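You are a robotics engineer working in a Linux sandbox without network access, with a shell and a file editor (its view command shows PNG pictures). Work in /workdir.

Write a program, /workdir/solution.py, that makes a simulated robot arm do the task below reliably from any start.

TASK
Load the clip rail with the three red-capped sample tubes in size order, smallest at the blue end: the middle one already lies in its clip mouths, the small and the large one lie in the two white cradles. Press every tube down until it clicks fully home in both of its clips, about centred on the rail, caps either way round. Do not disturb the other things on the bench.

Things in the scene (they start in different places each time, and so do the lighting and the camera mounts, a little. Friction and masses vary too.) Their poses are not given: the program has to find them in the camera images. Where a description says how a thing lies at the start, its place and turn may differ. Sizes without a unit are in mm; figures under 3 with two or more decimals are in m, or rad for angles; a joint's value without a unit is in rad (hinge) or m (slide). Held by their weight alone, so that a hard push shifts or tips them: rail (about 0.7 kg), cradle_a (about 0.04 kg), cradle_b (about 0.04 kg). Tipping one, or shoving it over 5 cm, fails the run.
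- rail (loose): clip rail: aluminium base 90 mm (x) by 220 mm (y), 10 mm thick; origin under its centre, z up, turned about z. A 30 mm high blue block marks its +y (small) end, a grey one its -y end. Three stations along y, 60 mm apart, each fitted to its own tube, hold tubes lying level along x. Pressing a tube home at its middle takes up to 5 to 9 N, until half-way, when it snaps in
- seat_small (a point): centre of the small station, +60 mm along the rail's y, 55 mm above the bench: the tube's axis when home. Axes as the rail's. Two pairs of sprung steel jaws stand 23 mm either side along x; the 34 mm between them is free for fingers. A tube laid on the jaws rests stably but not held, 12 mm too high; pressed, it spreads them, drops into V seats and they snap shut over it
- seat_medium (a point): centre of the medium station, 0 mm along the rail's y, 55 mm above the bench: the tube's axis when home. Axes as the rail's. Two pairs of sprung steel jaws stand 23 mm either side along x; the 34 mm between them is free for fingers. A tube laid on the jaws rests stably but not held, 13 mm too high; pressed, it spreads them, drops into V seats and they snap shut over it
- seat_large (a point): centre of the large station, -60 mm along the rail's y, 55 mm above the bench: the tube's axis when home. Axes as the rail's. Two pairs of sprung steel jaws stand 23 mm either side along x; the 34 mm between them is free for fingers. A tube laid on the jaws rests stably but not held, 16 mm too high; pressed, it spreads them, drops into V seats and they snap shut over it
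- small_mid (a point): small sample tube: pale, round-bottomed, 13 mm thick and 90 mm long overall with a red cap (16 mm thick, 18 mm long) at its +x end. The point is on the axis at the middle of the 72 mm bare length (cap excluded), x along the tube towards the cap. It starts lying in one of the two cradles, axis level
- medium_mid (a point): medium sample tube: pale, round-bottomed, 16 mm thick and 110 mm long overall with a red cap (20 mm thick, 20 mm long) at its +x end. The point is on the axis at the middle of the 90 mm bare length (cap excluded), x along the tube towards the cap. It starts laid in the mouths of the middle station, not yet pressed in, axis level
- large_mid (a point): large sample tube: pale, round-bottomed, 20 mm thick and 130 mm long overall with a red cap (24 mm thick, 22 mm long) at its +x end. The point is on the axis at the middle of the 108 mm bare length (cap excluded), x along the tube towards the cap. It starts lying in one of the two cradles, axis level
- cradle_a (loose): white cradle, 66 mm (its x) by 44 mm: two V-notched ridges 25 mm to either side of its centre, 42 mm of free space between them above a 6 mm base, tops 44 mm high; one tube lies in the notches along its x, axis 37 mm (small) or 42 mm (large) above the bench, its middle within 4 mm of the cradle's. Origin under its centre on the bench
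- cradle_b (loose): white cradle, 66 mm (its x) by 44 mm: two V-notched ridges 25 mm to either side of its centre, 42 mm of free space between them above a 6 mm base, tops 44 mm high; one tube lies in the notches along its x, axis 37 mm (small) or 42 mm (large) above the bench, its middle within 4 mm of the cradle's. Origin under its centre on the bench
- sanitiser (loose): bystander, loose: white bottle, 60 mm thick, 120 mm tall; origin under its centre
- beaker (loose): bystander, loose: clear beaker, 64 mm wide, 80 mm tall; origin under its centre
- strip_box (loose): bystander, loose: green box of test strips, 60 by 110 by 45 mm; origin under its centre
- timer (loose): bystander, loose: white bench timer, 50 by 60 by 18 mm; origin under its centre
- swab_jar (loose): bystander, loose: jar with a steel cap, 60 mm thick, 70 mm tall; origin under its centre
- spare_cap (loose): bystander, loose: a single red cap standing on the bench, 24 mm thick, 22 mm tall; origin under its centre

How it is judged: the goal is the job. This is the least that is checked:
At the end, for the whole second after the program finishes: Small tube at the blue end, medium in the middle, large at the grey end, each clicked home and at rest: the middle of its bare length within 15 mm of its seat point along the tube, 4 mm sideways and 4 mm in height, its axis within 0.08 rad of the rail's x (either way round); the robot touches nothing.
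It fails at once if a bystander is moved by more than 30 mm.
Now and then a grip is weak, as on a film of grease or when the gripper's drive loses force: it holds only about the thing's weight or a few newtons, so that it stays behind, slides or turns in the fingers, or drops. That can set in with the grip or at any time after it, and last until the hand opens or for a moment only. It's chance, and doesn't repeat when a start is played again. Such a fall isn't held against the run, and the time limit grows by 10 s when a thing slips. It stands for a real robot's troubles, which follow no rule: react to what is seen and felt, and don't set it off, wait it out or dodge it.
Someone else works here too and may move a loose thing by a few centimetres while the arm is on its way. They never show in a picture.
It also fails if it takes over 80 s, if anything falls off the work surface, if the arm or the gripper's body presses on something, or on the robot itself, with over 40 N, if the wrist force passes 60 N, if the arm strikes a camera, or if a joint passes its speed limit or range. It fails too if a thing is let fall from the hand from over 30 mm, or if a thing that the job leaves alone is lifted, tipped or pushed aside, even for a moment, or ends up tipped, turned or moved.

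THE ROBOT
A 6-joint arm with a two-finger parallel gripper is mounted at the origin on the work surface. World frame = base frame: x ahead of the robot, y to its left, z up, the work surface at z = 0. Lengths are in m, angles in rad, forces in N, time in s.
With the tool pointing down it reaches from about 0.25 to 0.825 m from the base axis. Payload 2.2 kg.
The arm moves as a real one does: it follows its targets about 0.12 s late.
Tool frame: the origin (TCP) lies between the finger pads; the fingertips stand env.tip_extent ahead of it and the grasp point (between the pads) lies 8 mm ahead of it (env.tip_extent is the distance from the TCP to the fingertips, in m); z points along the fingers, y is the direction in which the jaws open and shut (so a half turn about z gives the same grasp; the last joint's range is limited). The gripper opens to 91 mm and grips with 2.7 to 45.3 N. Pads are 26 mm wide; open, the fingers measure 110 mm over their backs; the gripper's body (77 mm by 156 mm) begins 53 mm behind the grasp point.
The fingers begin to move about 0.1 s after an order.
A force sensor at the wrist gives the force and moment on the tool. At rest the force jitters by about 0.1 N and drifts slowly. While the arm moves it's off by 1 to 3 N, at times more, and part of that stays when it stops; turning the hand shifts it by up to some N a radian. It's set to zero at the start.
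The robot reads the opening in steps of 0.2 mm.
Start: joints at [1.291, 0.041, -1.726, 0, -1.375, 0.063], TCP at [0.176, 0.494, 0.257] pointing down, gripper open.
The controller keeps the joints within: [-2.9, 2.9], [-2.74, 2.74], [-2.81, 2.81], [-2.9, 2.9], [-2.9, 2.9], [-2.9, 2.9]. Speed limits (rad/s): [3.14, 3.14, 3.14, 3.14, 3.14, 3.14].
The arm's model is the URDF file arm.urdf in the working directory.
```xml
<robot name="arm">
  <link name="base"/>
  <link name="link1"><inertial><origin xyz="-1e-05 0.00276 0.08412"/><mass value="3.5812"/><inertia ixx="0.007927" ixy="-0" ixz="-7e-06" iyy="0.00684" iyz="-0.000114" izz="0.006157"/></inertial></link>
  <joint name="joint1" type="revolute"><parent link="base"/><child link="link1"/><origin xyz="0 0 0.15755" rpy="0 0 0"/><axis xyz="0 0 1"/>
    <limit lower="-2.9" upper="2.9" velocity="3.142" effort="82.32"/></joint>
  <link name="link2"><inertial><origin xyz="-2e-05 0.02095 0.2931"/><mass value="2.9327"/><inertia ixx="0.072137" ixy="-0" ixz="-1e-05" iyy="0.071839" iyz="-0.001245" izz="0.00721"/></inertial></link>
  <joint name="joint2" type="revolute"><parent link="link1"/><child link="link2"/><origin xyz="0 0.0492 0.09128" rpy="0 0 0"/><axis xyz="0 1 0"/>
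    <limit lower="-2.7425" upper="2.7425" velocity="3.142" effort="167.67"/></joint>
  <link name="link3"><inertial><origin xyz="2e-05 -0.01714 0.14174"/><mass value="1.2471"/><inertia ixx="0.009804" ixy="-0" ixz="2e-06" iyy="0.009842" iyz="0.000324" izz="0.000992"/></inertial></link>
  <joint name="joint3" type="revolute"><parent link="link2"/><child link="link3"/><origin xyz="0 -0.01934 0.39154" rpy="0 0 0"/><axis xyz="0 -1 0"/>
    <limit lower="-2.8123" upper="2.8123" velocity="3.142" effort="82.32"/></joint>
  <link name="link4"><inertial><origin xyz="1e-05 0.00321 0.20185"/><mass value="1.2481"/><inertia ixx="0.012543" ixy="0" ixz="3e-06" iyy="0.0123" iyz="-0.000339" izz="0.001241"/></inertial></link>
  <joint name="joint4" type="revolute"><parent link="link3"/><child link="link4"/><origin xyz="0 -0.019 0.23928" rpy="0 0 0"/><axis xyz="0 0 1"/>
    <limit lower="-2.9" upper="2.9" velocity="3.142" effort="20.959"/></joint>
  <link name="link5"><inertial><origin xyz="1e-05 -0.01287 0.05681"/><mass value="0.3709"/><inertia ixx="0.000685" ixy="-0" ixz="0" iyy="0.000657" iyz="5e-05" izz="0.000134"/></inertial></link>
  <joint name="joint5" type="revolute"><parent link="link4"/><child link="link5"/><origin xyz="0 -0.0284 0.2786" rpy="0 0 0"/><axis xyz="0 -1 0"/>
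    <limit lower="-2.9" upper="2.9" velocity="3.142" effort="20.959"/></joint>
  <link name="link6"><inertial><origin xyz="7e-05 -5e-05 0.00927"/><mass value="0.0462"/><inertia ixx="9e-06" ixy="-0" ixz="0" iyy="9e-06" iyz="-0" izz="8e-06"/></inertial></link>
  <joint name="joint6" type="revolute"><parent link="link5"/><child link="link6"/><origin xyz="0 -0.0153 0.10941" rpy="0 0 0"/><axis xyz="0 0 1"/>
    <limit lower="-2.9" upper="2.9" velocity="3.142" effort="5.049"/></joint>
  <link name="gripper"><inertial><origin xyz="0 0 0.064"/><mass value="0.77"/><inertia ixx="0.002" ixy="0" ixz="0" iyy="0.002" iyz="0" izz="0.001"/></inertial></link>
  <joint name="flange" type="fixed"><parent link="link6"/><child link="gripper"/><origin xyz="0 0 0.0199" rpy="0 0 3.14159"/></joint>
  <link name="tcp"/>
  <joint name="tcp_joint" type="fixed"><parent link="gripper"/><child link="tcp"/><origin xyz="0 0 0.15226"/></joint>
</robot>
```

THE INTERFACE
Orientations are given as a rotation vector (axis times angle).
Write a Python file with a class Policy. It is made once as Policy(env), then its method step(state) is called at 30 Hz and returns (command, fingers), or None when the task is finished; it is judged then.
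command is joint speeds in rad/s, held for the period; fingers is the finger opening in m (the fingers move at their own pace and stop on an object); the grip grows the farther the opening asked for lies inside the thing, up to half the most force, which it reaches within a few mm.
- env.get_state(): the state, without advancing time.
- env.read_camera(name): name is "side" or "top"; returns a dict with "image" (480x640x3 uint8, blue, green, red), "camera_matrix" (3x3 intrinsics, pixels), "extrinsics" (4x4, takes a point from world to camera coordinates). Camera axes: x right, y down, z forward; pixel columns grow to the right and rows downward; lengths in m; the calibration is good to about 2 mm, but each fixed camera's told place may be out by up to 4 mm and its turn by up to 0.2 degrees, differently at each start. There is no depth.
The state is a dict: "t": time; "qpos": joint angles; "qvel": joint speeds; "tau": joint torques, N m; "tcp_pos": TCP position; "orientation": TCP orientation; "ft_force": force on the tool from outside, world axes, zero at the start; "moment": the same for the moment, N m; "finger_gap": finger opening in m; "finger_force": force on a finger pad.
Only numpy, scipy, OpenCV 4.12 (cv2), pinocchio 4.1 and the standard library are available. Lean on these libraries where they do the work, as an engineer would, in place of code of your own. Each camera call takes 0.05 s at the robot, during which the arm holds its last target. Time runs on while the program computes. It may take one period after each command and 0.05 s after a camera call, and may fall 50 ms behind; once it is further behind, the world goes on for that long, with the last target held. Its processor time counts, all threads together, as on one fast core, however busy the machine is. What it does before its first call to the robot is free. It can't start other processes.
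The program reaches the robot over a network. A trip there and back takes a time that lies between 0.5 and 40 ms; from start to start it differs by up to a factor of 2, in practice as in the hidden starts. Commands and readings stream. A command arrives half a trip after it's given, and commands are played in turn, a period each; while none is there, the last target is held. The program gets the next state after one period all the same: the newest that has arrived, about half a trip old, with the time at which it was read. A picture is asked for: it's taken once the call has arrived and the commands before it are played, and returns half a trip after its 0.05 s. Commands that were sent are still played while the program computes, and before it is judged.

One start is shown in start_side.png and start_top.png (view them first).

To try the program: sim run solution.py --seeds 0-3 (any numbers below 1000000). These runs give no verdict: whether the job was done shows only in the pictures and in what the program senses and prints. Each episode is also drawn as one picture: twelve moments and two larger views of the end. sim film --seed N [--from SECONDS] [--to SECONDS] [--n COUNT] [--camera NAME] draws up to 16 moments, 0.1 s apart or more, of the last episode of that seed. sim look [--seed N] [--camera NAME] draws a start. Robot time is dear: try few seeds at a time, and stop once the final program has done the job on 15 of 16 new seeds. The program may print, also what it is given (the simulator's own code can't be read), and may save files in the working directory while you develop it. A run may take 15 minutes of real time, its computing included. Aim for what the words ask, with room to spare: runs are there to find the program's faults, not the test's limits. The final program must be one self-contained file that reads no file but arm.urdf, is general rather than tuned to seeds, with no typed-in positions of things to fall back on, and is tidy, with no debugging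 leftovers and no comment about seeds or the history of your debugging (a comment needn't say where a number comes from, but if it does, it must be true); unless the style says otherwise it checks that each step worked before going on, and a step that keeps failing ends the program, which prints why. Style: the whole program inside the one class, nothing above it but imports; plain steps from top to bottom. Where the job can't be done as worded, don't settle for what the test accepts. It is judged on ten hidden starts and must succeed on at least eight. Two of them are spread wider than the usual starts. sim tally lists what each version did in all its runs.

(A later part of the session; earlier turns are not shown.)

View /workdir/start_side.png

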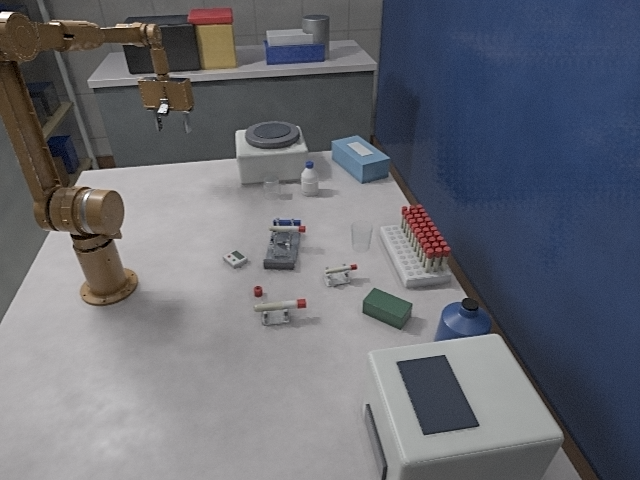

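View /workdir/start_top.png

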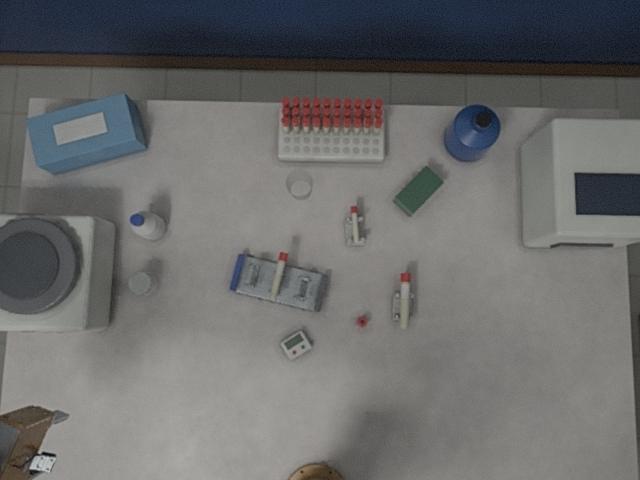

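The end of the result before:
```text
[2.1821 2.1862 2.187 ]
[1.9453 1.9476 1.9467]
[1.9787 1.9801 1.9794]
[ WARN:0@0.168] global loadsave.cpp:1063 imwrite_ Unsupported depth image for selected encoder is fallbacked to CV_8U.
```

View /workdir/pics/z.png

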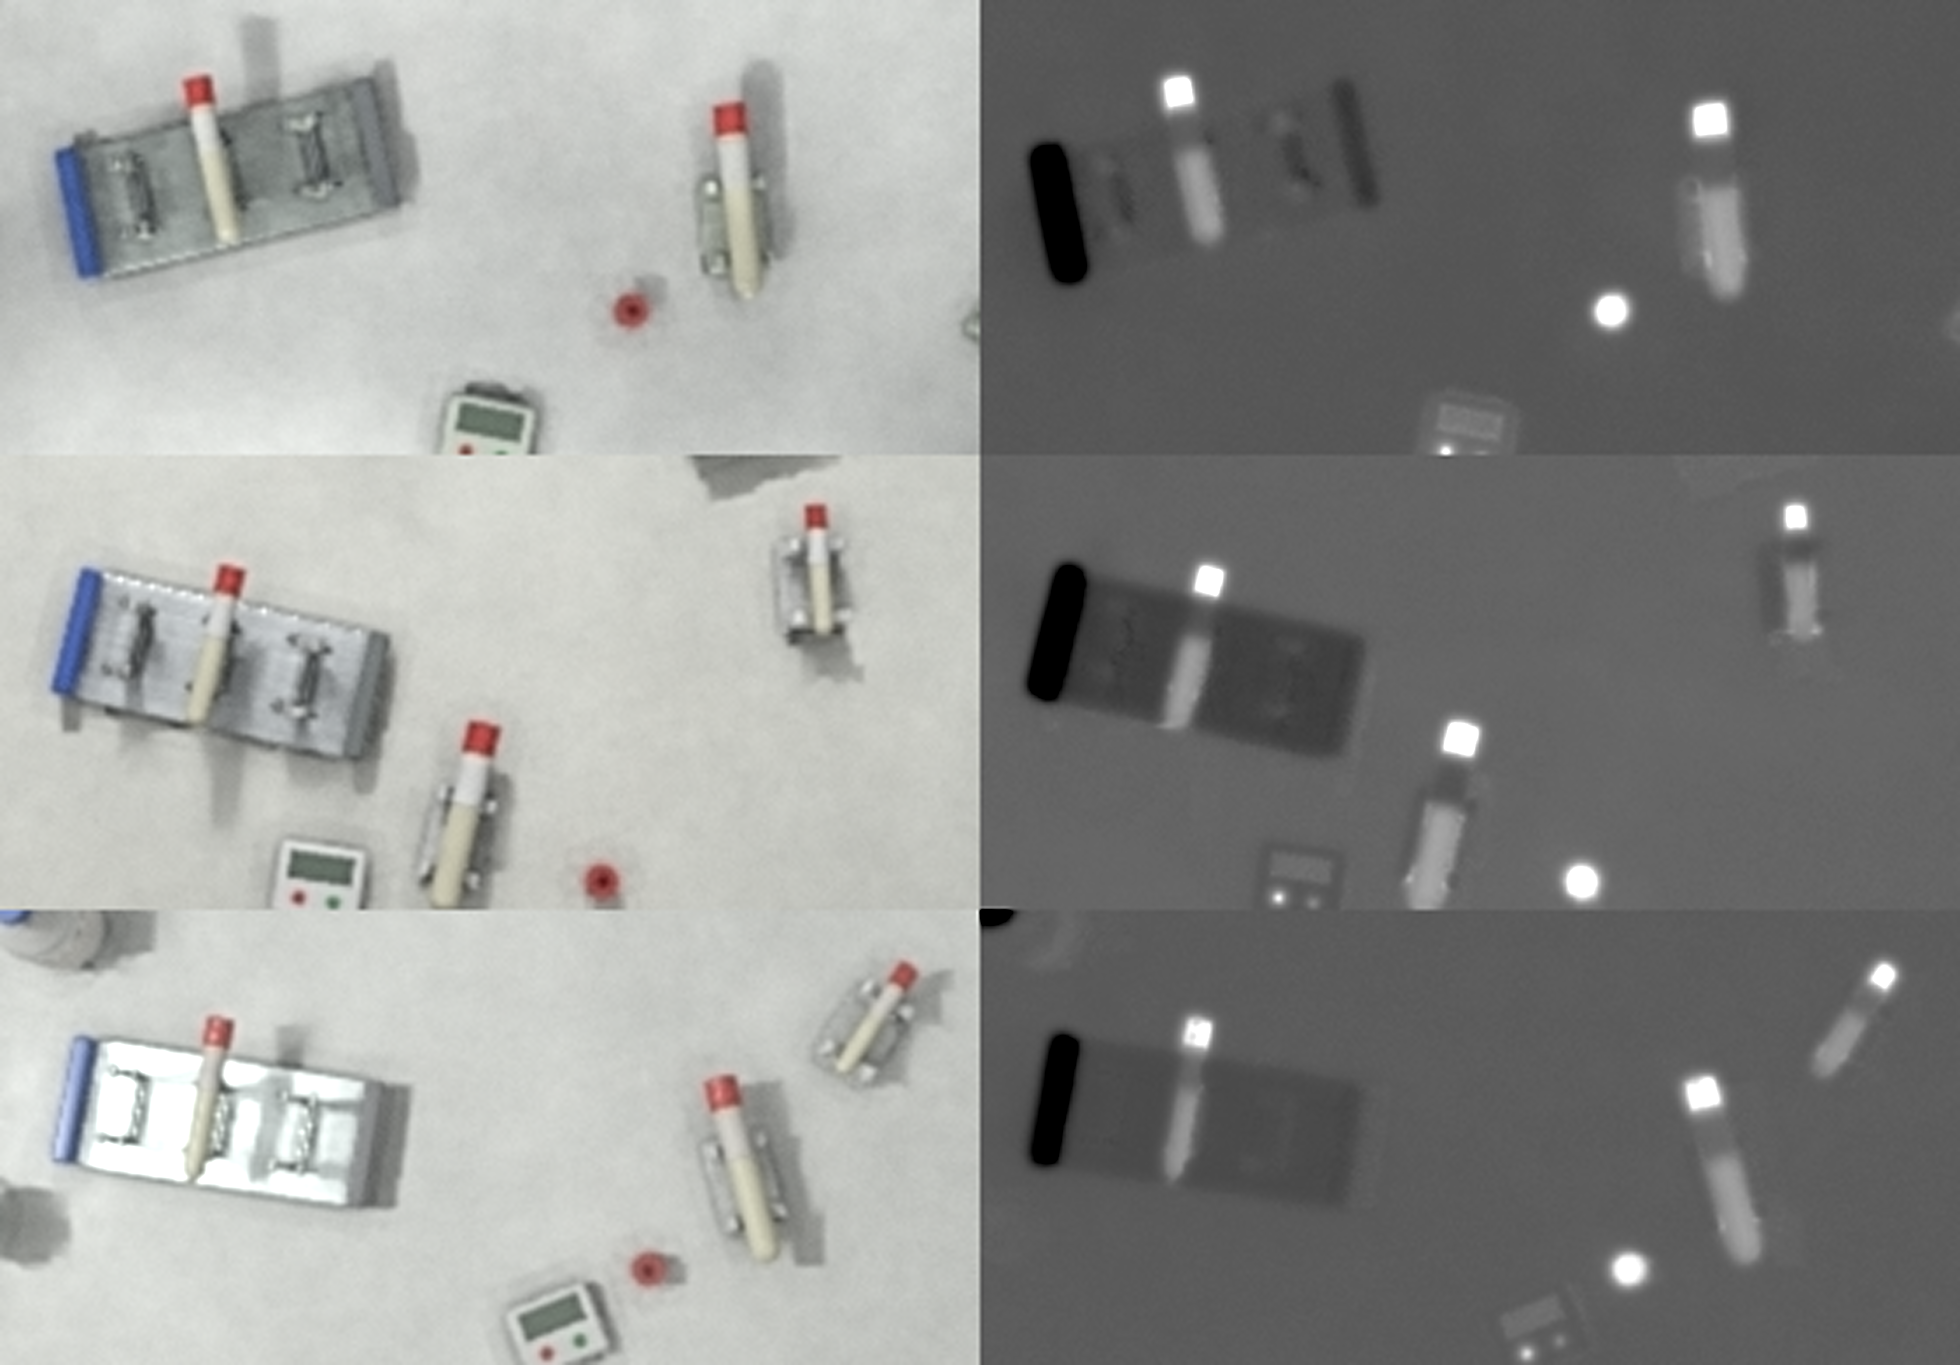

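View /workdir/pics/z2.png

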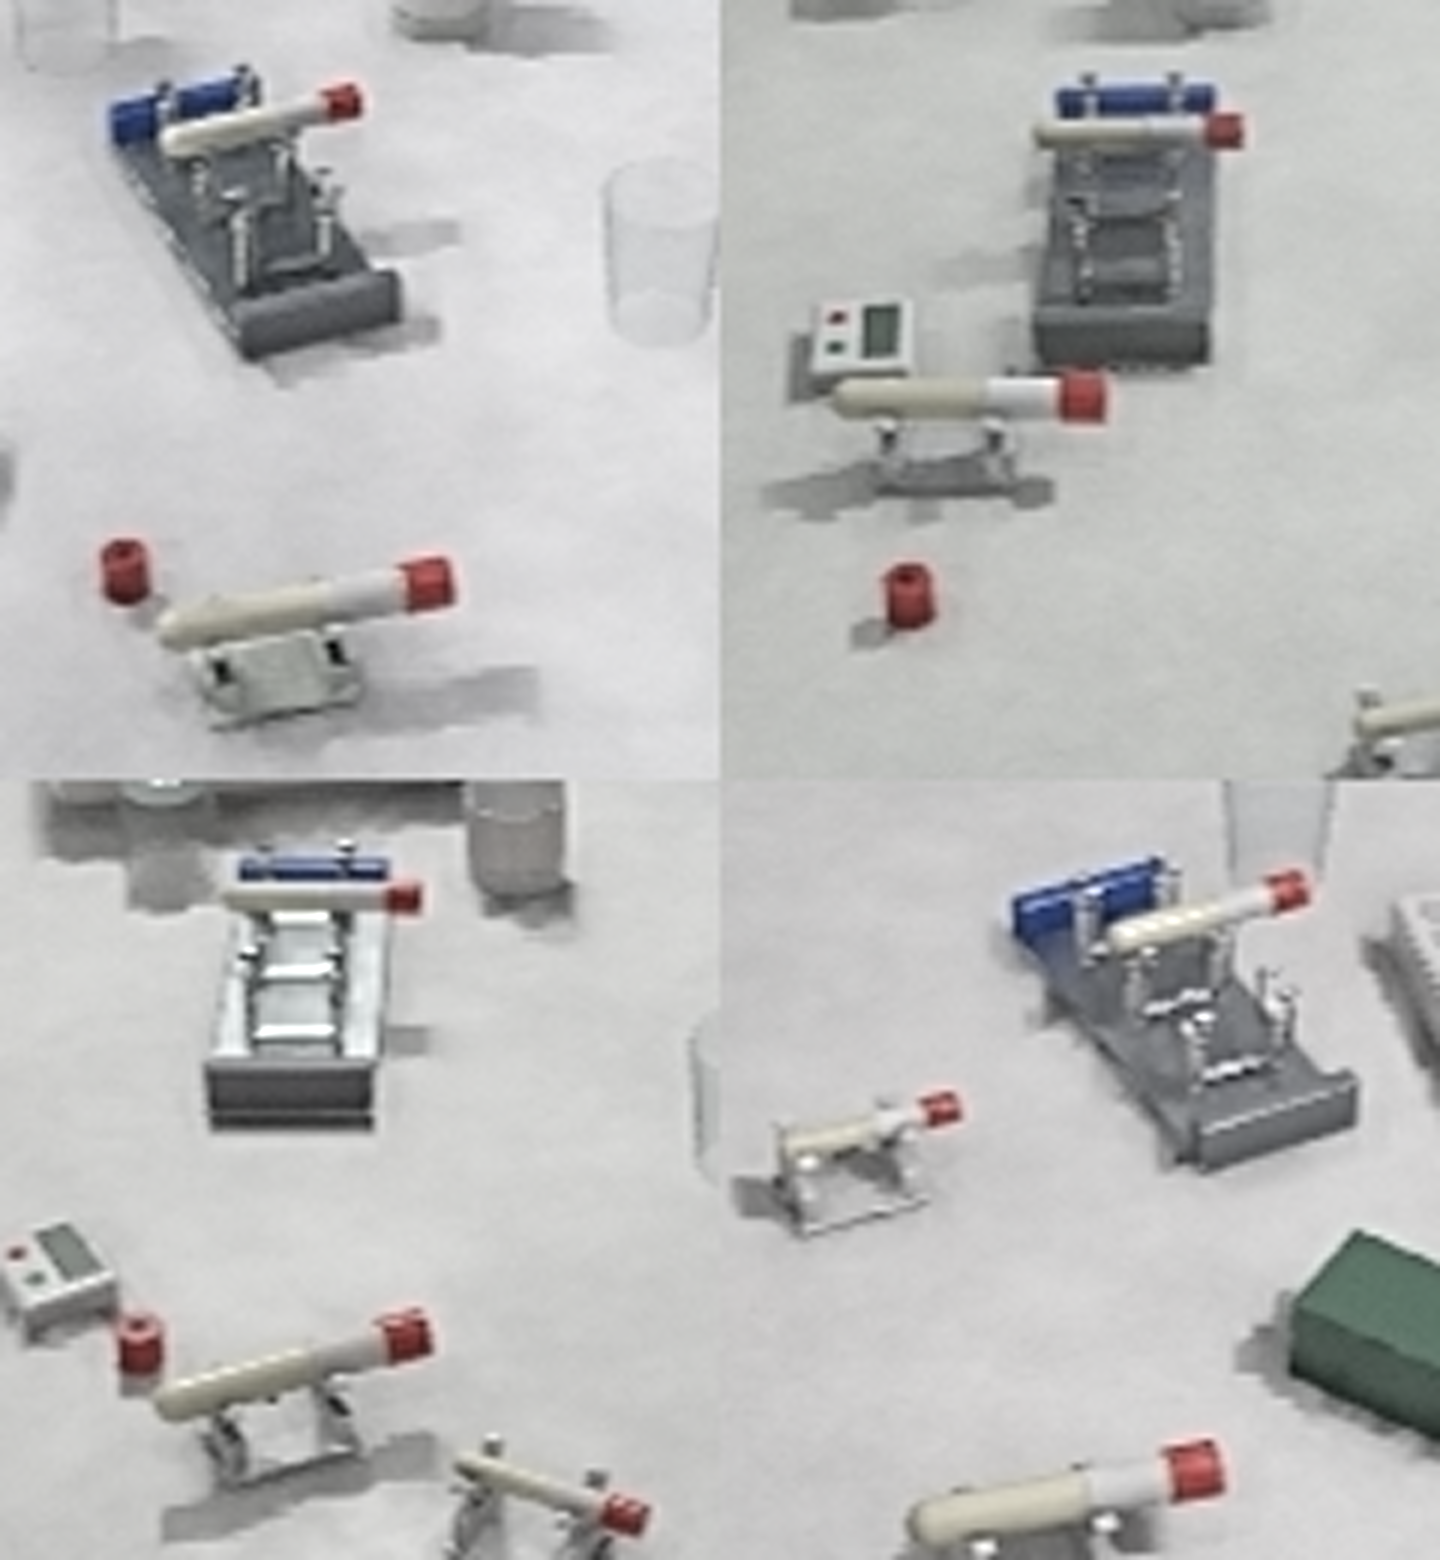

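```bash
cd /workdir; cat > probe.py <<'E'
import numpy as np, pickle, os, pinocchio as pin
from scipy.spatial.transform import Rotation as Ro
class Policy:
    def __init__(s, env):
        s.env=env; s.m=pin.buildModelFromUrdf('arm.urdf'); s.d=s.m.createData(); s.f=s.m.getFrameId('tcp'); s.g=s.job(); s.open=.091
    def step(s, st):
        s.st=st; return next(s.g,None)
    def ik(s,p):
        q=s.q.copy(); T=pin.SE3(Ro.from_euler('ZX',[p[3],np.pi]).as_matrix(),p[:3])
        for i in range(4):
            J=pin.computeFrameJacobian(s.m,s.d,q,s.f); pin.framesForwardKinematics(s.m,s.d,q)
            q+=np.linalg.solve(J,pin.log6(s.d.oMf[s.f].inverse()*T).vector)
        return q
    def move(s,p,T):
        p=np.array(p,float);p0=s.p;n=int(T*30)
        for i in range(1,n+16):
            u=min(1,i/n);u=u**3*(10-15*u+6*u*u)
            q=s.ik(p0+(p-p0)*u);v=(q-s.q)*30;s.q=q
            yield v,s.open
            if i in(n,n+5,n+10,n+15): print(i-n,(s.st['tcp_pos']-p[:3])*1000,s.st['ft_force'],s.st['finger_gap'])
        s.p=p
    def job(s):
        np.set_printoptions(precision=2,suppress=True)
        s.q=s.st['qpos'].copy(); s.p=np.r_[s.st['tcp_pos'],s.q[0]-s.q[5]]; out=[]
        def snap(): out.append({'st':s.st,**{c:[s.env.read_camera(c) for i in range(2)] for c in('top','side')}})
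        snap()
        for p,o in (((.5,.2,.17,0),.091),((.5,-.1,.15,0),.05),((.5,-.1,.15,1.57),.091),((.5,-.4,.15,-1.57),.0),((.5,-.4,.15,-.5),.05),((.68,-.2,.15,.5),.05),((.35,-.55,.35,-1.57),.05),((.35,-.55,.35,0),.05)):
            s.open=o
            yield from s.move(p,1.6); snap()
        pickle.dump(out,open('data/p_%d.pkl'%(abs(out[0]['top'][0]['extrinsics'][0,3])*1e6),'wb'))
E
sim run probe.py --seeds 1; ls data/p*; python3 - <<'E'
from lib import *
import glob
D=pickle.load(open(glob.glob('data/p_*')[0],'rb'))
for c in('side','top'):
  T=[]
  for d in D:
    f=d[c][0];P=f['camera_matrix']@f['extrinsics'][:3];u=P@np.r_[d['st']['tcp_pos']+[0,0,.05],1];u=u[:2]/u[2]
    T.append(cv2.resize(cv2.getRectSubPix(avg(d,c)*1.3,(120,120),tuple(np.round(u)+.5)),None,fx=5,fy=5,interpolation=cv2.INTER_CUBIC))
  cv2.imwrite('pics/g_%s.png'%c,np.vstack([np.hstack(T[i:i+3]) for i in(0,3,6)]).clip(0,255).astype('u1'))
E
```

View /workdir/pics/g_side.png

View /workdir/pics/g_top.png

```text
seed 1: ran (20.81 s)
  peaks (forces smoothed over 0.04 s; joint_speed as a share of its limit): {'wrist_N': 1.0, 'joint_speed': 0.98}
  printed:
    0 [-4.57  0.37  0.15] [-0.24 -0.31  0.69] 0.091069
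    5 [-0.88 -0.08  0.59] [-0.56  0.11  0.06] 0.091069
    10 [-0.17  0.26  0.85] [-0.07  0.17 -0.04] 0.091069
    15 [0.12 0.4  0.8 ] [-0.39  0.07  0.01] 0.091069
    0 [-1.11  1.49  0.52] [-0.09 -0.23  0.21] 0.049929
    5 [-0.04  0.05  0.65] [-0.49  0.02  0.02] 0.049929
    10 [0.29 0.01 0.73] [-0.28  0.03 -0.06] 0.049929
    15 [ 0.43 -0.01  0.75] [-0.5   0.09  0.02] 0.049929
    0 [ 0.52 -0.02  0.77] [-0.29 -0.23  0.49] 0.091069
    5 [ 0.52 -0.02  0.77] [ 0.13  0.4  -0.01] 0.091069
    10 [ 0.52 -0.02  0.77] [0.02 0.24 0.05] 0.091069
    15 [ 0.52 -0.02  0.77] [-0.02  0.22  0.07] 0.091069
    0 [1.97 0.19 0.52] [-0.71 -0.03 -0.44] 0.000374
    5 [ 1.26 -0.96  0.65] [-0.31  0.69  0.18] 0.000374
    10 [ 0.77 -0.61  0.65] [-0.54  0.73 -0.05] 0.000374
    15 [ 0.54 -0.45  0.65] [-0.45  0.6   0.09] 0.000374
    0 [ 0.34 -0.3   0.65] [-0.37  0.02 -0.21] 0.049929
    5 [ 0.34 -0.3   0.65] [-0.39  0.04  0.06] 0.049929
    10 [ 0.26 -0.4   0.65] [-0.34  0.15  0.02] 0.049929
    15 [ 0.05 -0.66  0.65] [-0.23 -0.1   0.07] 0.049929
    0 [-0.56 -1.59  1.88] [ 0.19 -0.49 -0.14] 0.049929
    5 [ 0.26 -0.53  1.29] [-0.18 -0.12 -0.07] 0.049929
    10 [ 0.24 -0.52  1.14] [-0.25 -0.01  0.17] 0.049929
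    15 [ 0.21 -0.52  0.94] [-0.2  -0.03  0.04] 0.049929
    0 [3.53 3.43 0.33] [-0.53  0.62  0.52] 0.049929
    5 [1.27 1.08 1.01] [-0.47  0.43 -0.14] 0.049929
    10 [1.01 0.76 0.85] [-0.38  0.5   0.05] 0.049929
    15 [0.54 0.26 0.88] [-0.52  0.53  0.06] 0.049929
    0 [ 0.12 -0.14  0.9 ] [-0.03 -0.25  0.23] 0.049929
    5 [ 0.12 -0.14  0.9 ] [-0.28 -0.01  0.09] 0.049929
    10 [ 0.11 -0.14  0.9 ] [-0.32 -0.03  0.09] 0.049929
    15 [ 0.12 -0.14  0.9 ] [-0.2  -0.   -0.03] 0.049929
seed 1 drawn, picture: /workdir/pics/film_17_1.png
1 run
data/p_38688.pkl
```

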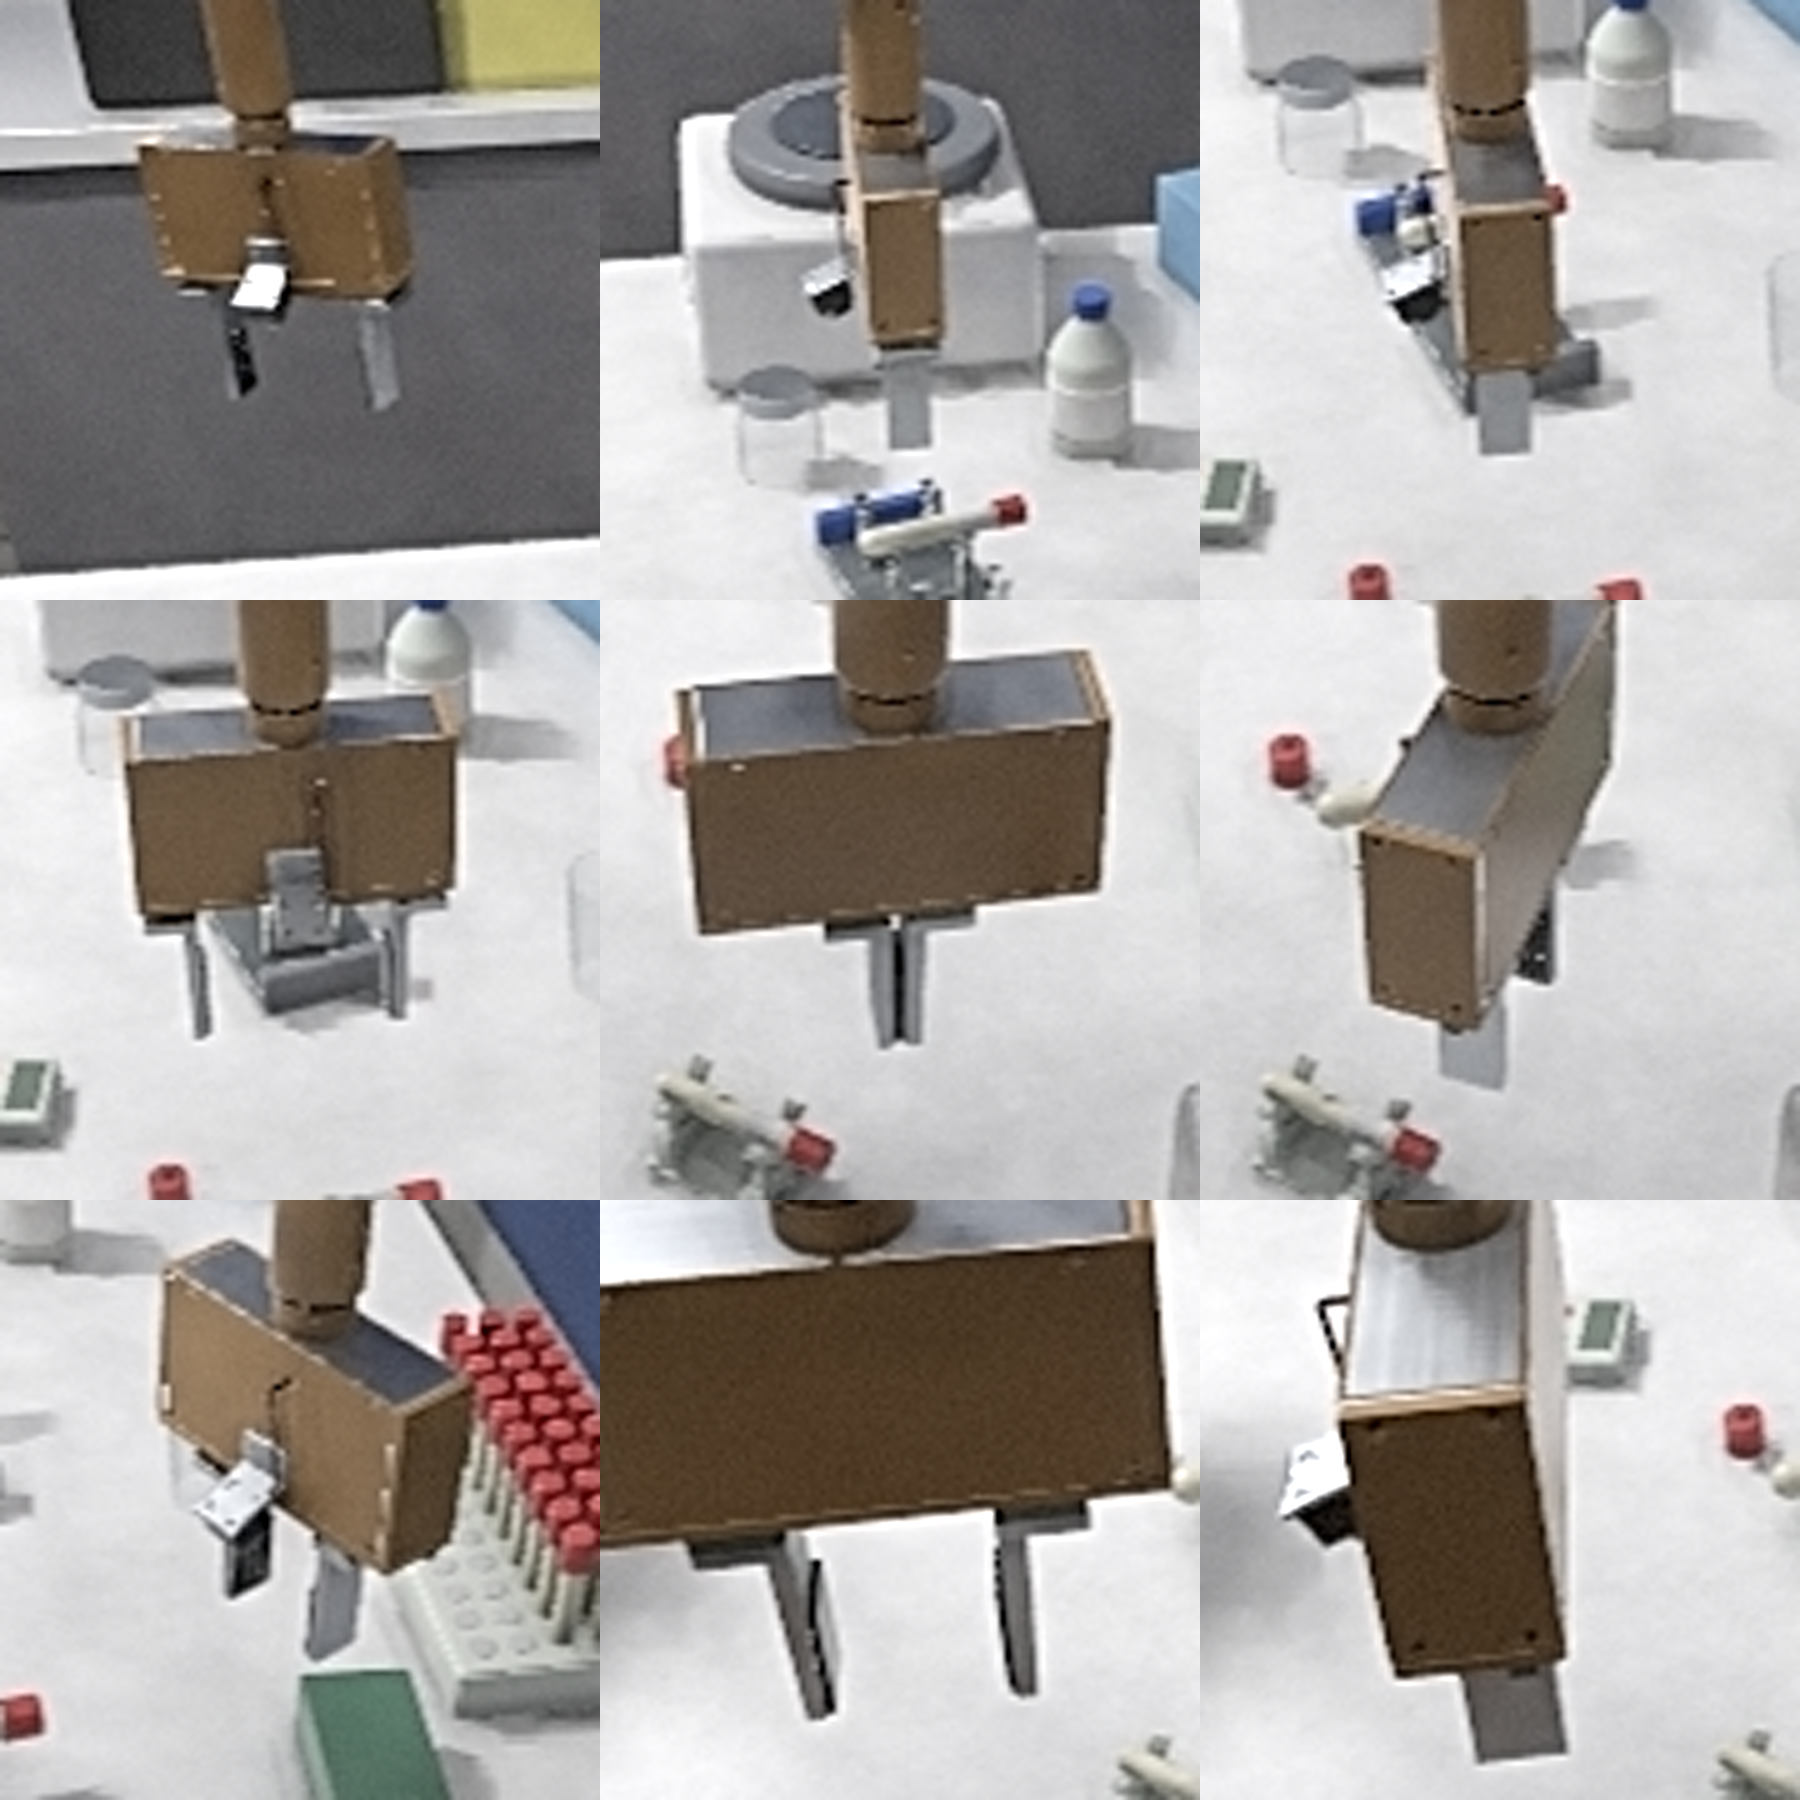

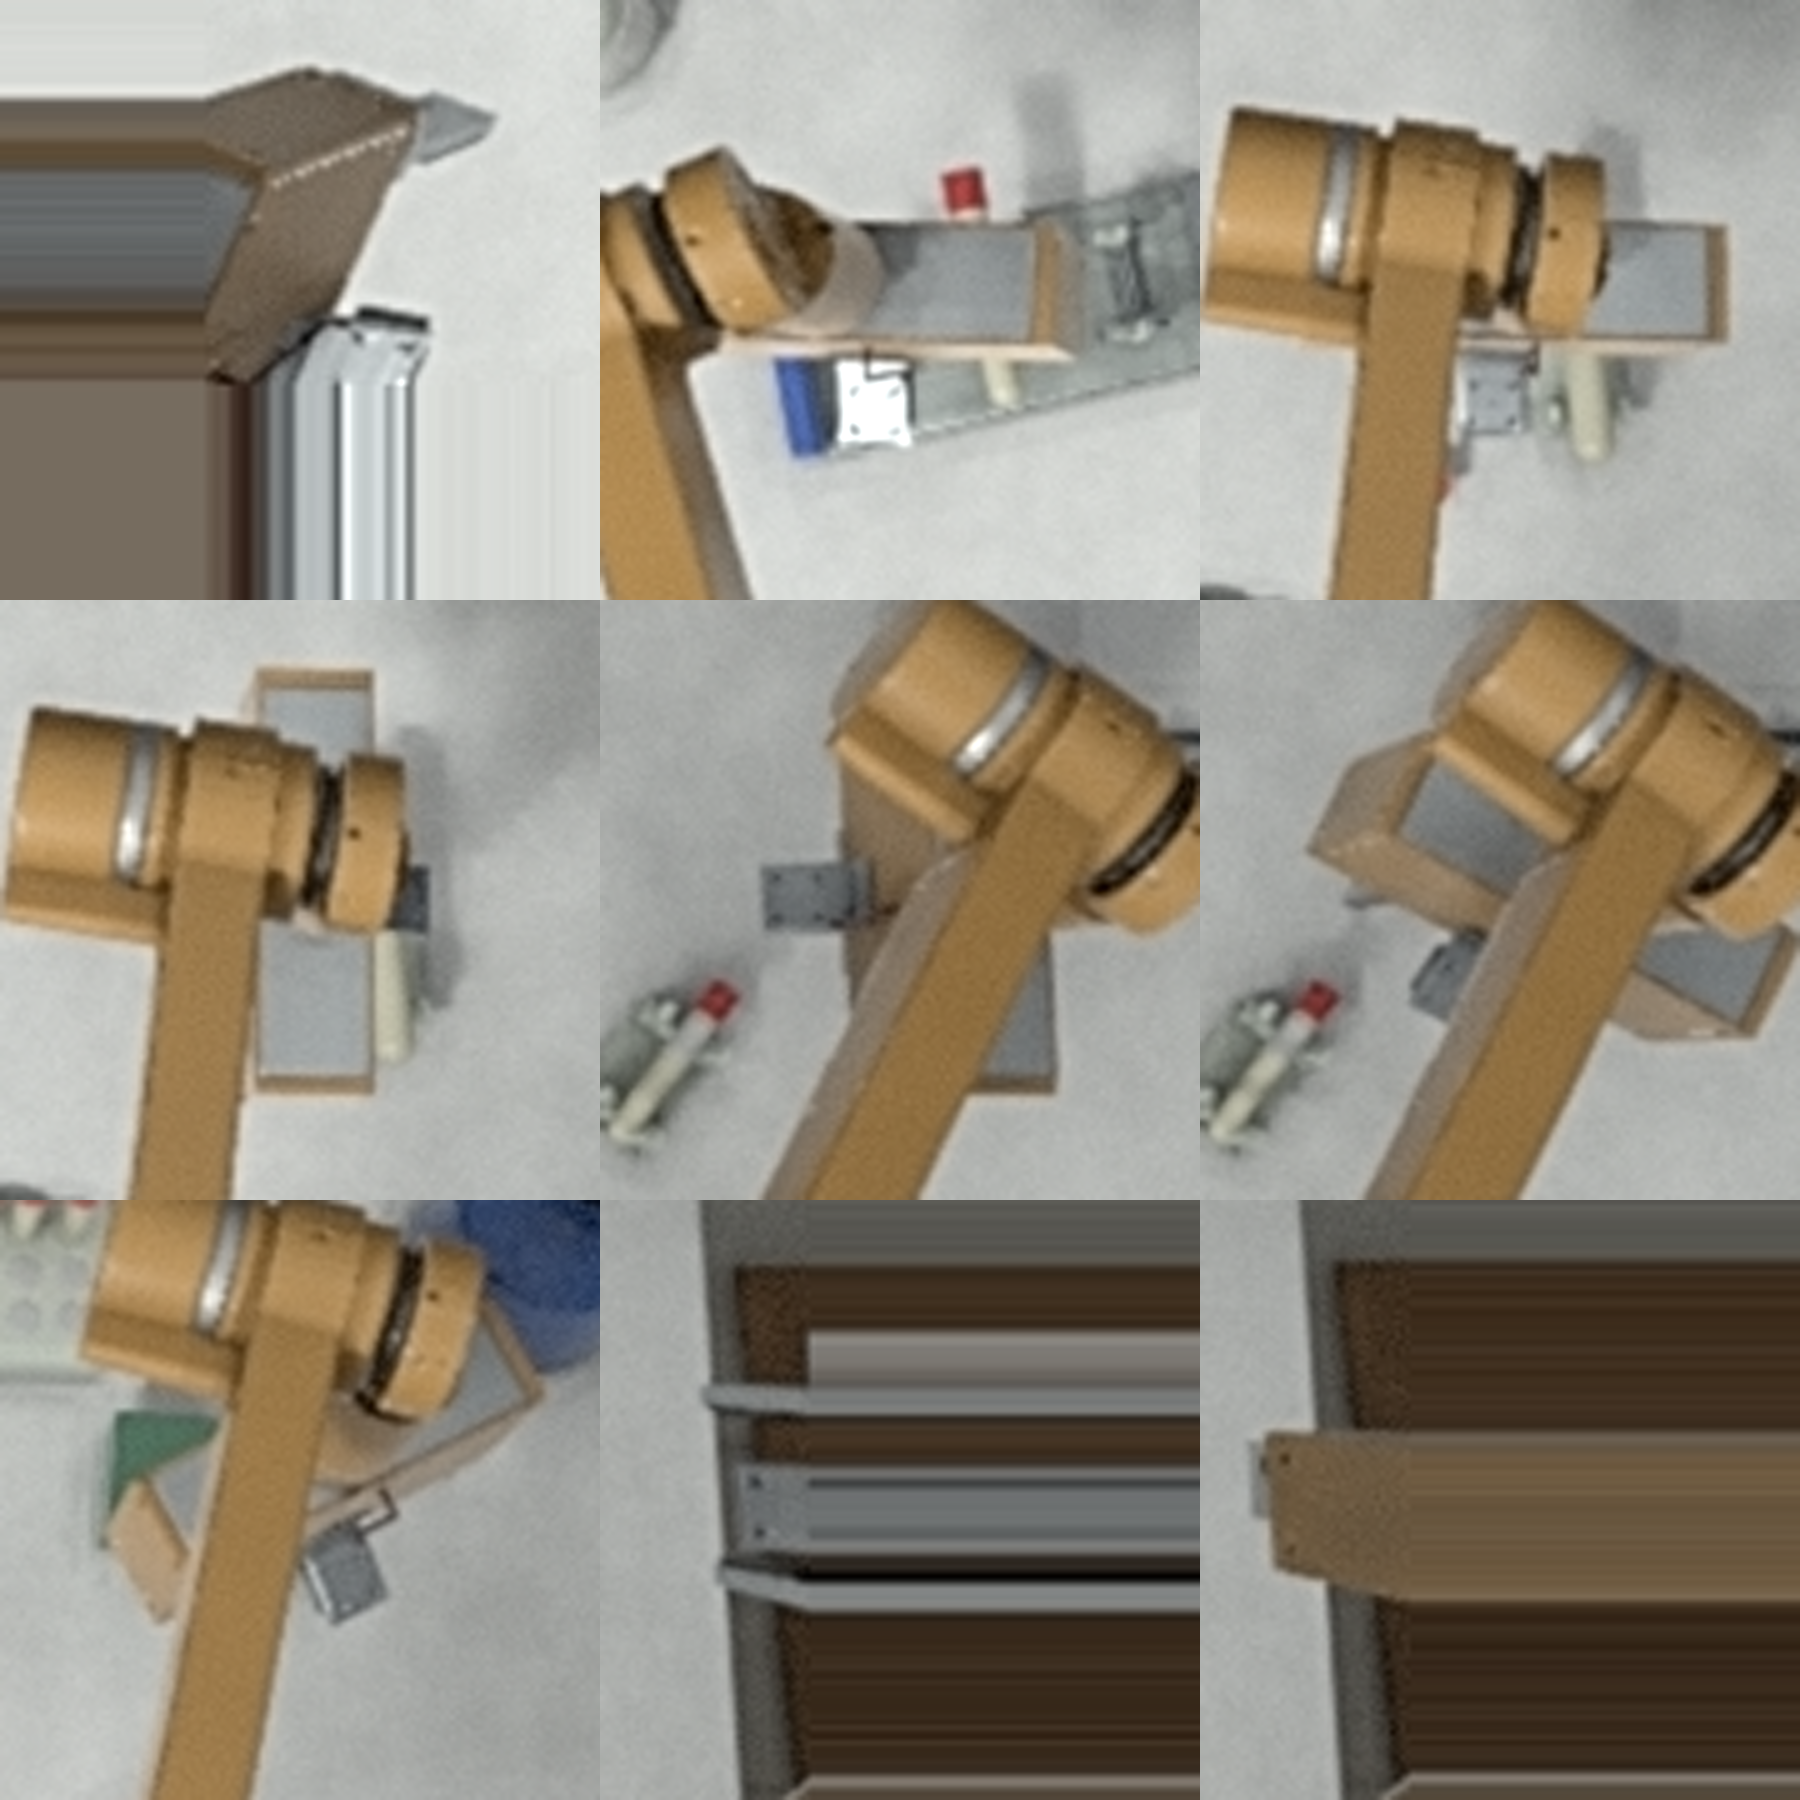

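```bash
cd /workdir; mv data/p_38688.pkl data/q0.pkl; python3 - <<'E'
s=open('probe.py').read()
s=s.replace("'ZX',[p[3],np.pi]","'ZYX',[p[3],-p[4],np.pi]").replace("s.q[0]-s.q[5]]","s.q[0]-s.q[5],0]").replace("if i in(n,n+5,n+10,n+15)","if i==n+15")
a=s.index("for p,o in");b=s.index("\n",a)
s=s[:a]+"for p,o in (((.46,.12,.19,-1.57,.7),.05),((.46,-.25,.19,-1.57,.7),.05),((.46,-.25,.19,-1.57,1.3),.05),((.44,-.25,.17,-1.57,0),.05),((.44,-.1,.19,1.57,1.0),.05)):"+s[b:]
s=s.replace("s.move(p,1.6)","s.move(p,3.2 if abs(p[3]-s.p[3])>1 else 1.3)")
open('probe.py','w').write(s)
E
sim run probe.py --seeds 2,13,10; ls data/p*; python3 - <<'E'
from lib import *
import glob
R=[]
for g in sorted(glob.glob('data/p_*')):
 D=pickle.load(open(g,'rb'))
 for c in('side','top'):
  T=[]
  for d in D[1:]:
    f=d[c][0];P=f['camera_matrix']@f['extrinsics'][:3];u=P@np.r_[d['st']['tcp_pos']+cv2.Rodrigues(d['st']['orientation'])[0]@[0,0,-.07],1];u=u[:2]/u[2]
    T.append(cv2.resize(cv2.getRectSubPix(avg(d,c)*1.3,(120,90),tuple(np.round(u)+.5)),None,fx=3,fy=3,interpolation=cv2.INTER_CUBIC))
  R.append(np.hstack(T))
cv2.imwrite('pics/g.png',np.vstack(R).clip(0,255).astype('u1'))
E
```

View /workdir/pics/g.png

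```text
seed 2: ran (15.87 s)
  peaks (forces smoothed over 0.04 s; joint_speed as a share of its limit): {'wrist_N': 1.16, 'joint_speed': 1.0}
  printed:
    15 [0.35 0.4  0.67] [-0.21  0.05  0.11] 0.049929
    15 [-0.08 -0.4   0.64] [-0.43 -0.03 -0.01] 0.049929
    15 [ 0.71 -0.05  0.83] [-0.15 -0.16  0.08] 0.049929
    15 [0.26 0.29 0.5 ] [-0.16 -0.13 -0.18] 0.049929
    15 [ 0.31 -0.3   0.55] [ 0.06  0.01 -0.12] 0.049929
seed 13: ran (16.0 s)
  peaks (forces smoothed over 0.04 s; joint_speed as a share of its limit): {'wrist_N': 1.15, 'joint_speed': 1.0}
  printed:
    15 [0.34 0.4  0.67] [ 0.45  0.24 -0.1 ] 0.049929
    15 [-0.08 -0.39  0.64] [ 0.35  0.44 -0.05] 0.049929
    15 [ 0.71 -0.04  0.83] [ 0.42  0.29 -0.2 ] 0.049929
    15 [0.26 0.29 0.5 ] [0.44 0.03 0.1 ] 0.049929
    15 [ 0.31 -0.29  0.55] [ 0.23 -0.33 -0.24] 0.049929
seed 10: ran (16.0 s)
  peaks (forces smoothed over 0.04 s; joint_speed as a share of its limit): {'wrist_N': 1.15, 'joint_speed': 1.0}
  printed:
    15 [0.34 0.4  0.67] [0.34 0.08 0.03] 0.049929
    15 [-0.08 -0.39  0.64] [ 0.15 -0.1  -0.14] 0.049929
    15 [ 0.72 -0.05  0.84] [ 0.16 -0.06  0.23] 0.049929
    15 [0.26 0.29 0.5 ] [ 0.39 -0.03 -0.3 ] 0.049929
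    15 [ 0.31 -0.29  0.55] [-0.06 -0.05 -0.03] 0.049929
seed 2 drawn, picture: /workdir/pics/film_20_2.png
seed 10 drawn, picture: /workdir/pics/film_20_10.png
seed 13 drawn, picture: /workdir/pics/film_20_13.png
3 run
data/p_27023.pkl
data/p_4251.pkl
data/p_7485.pkl
```

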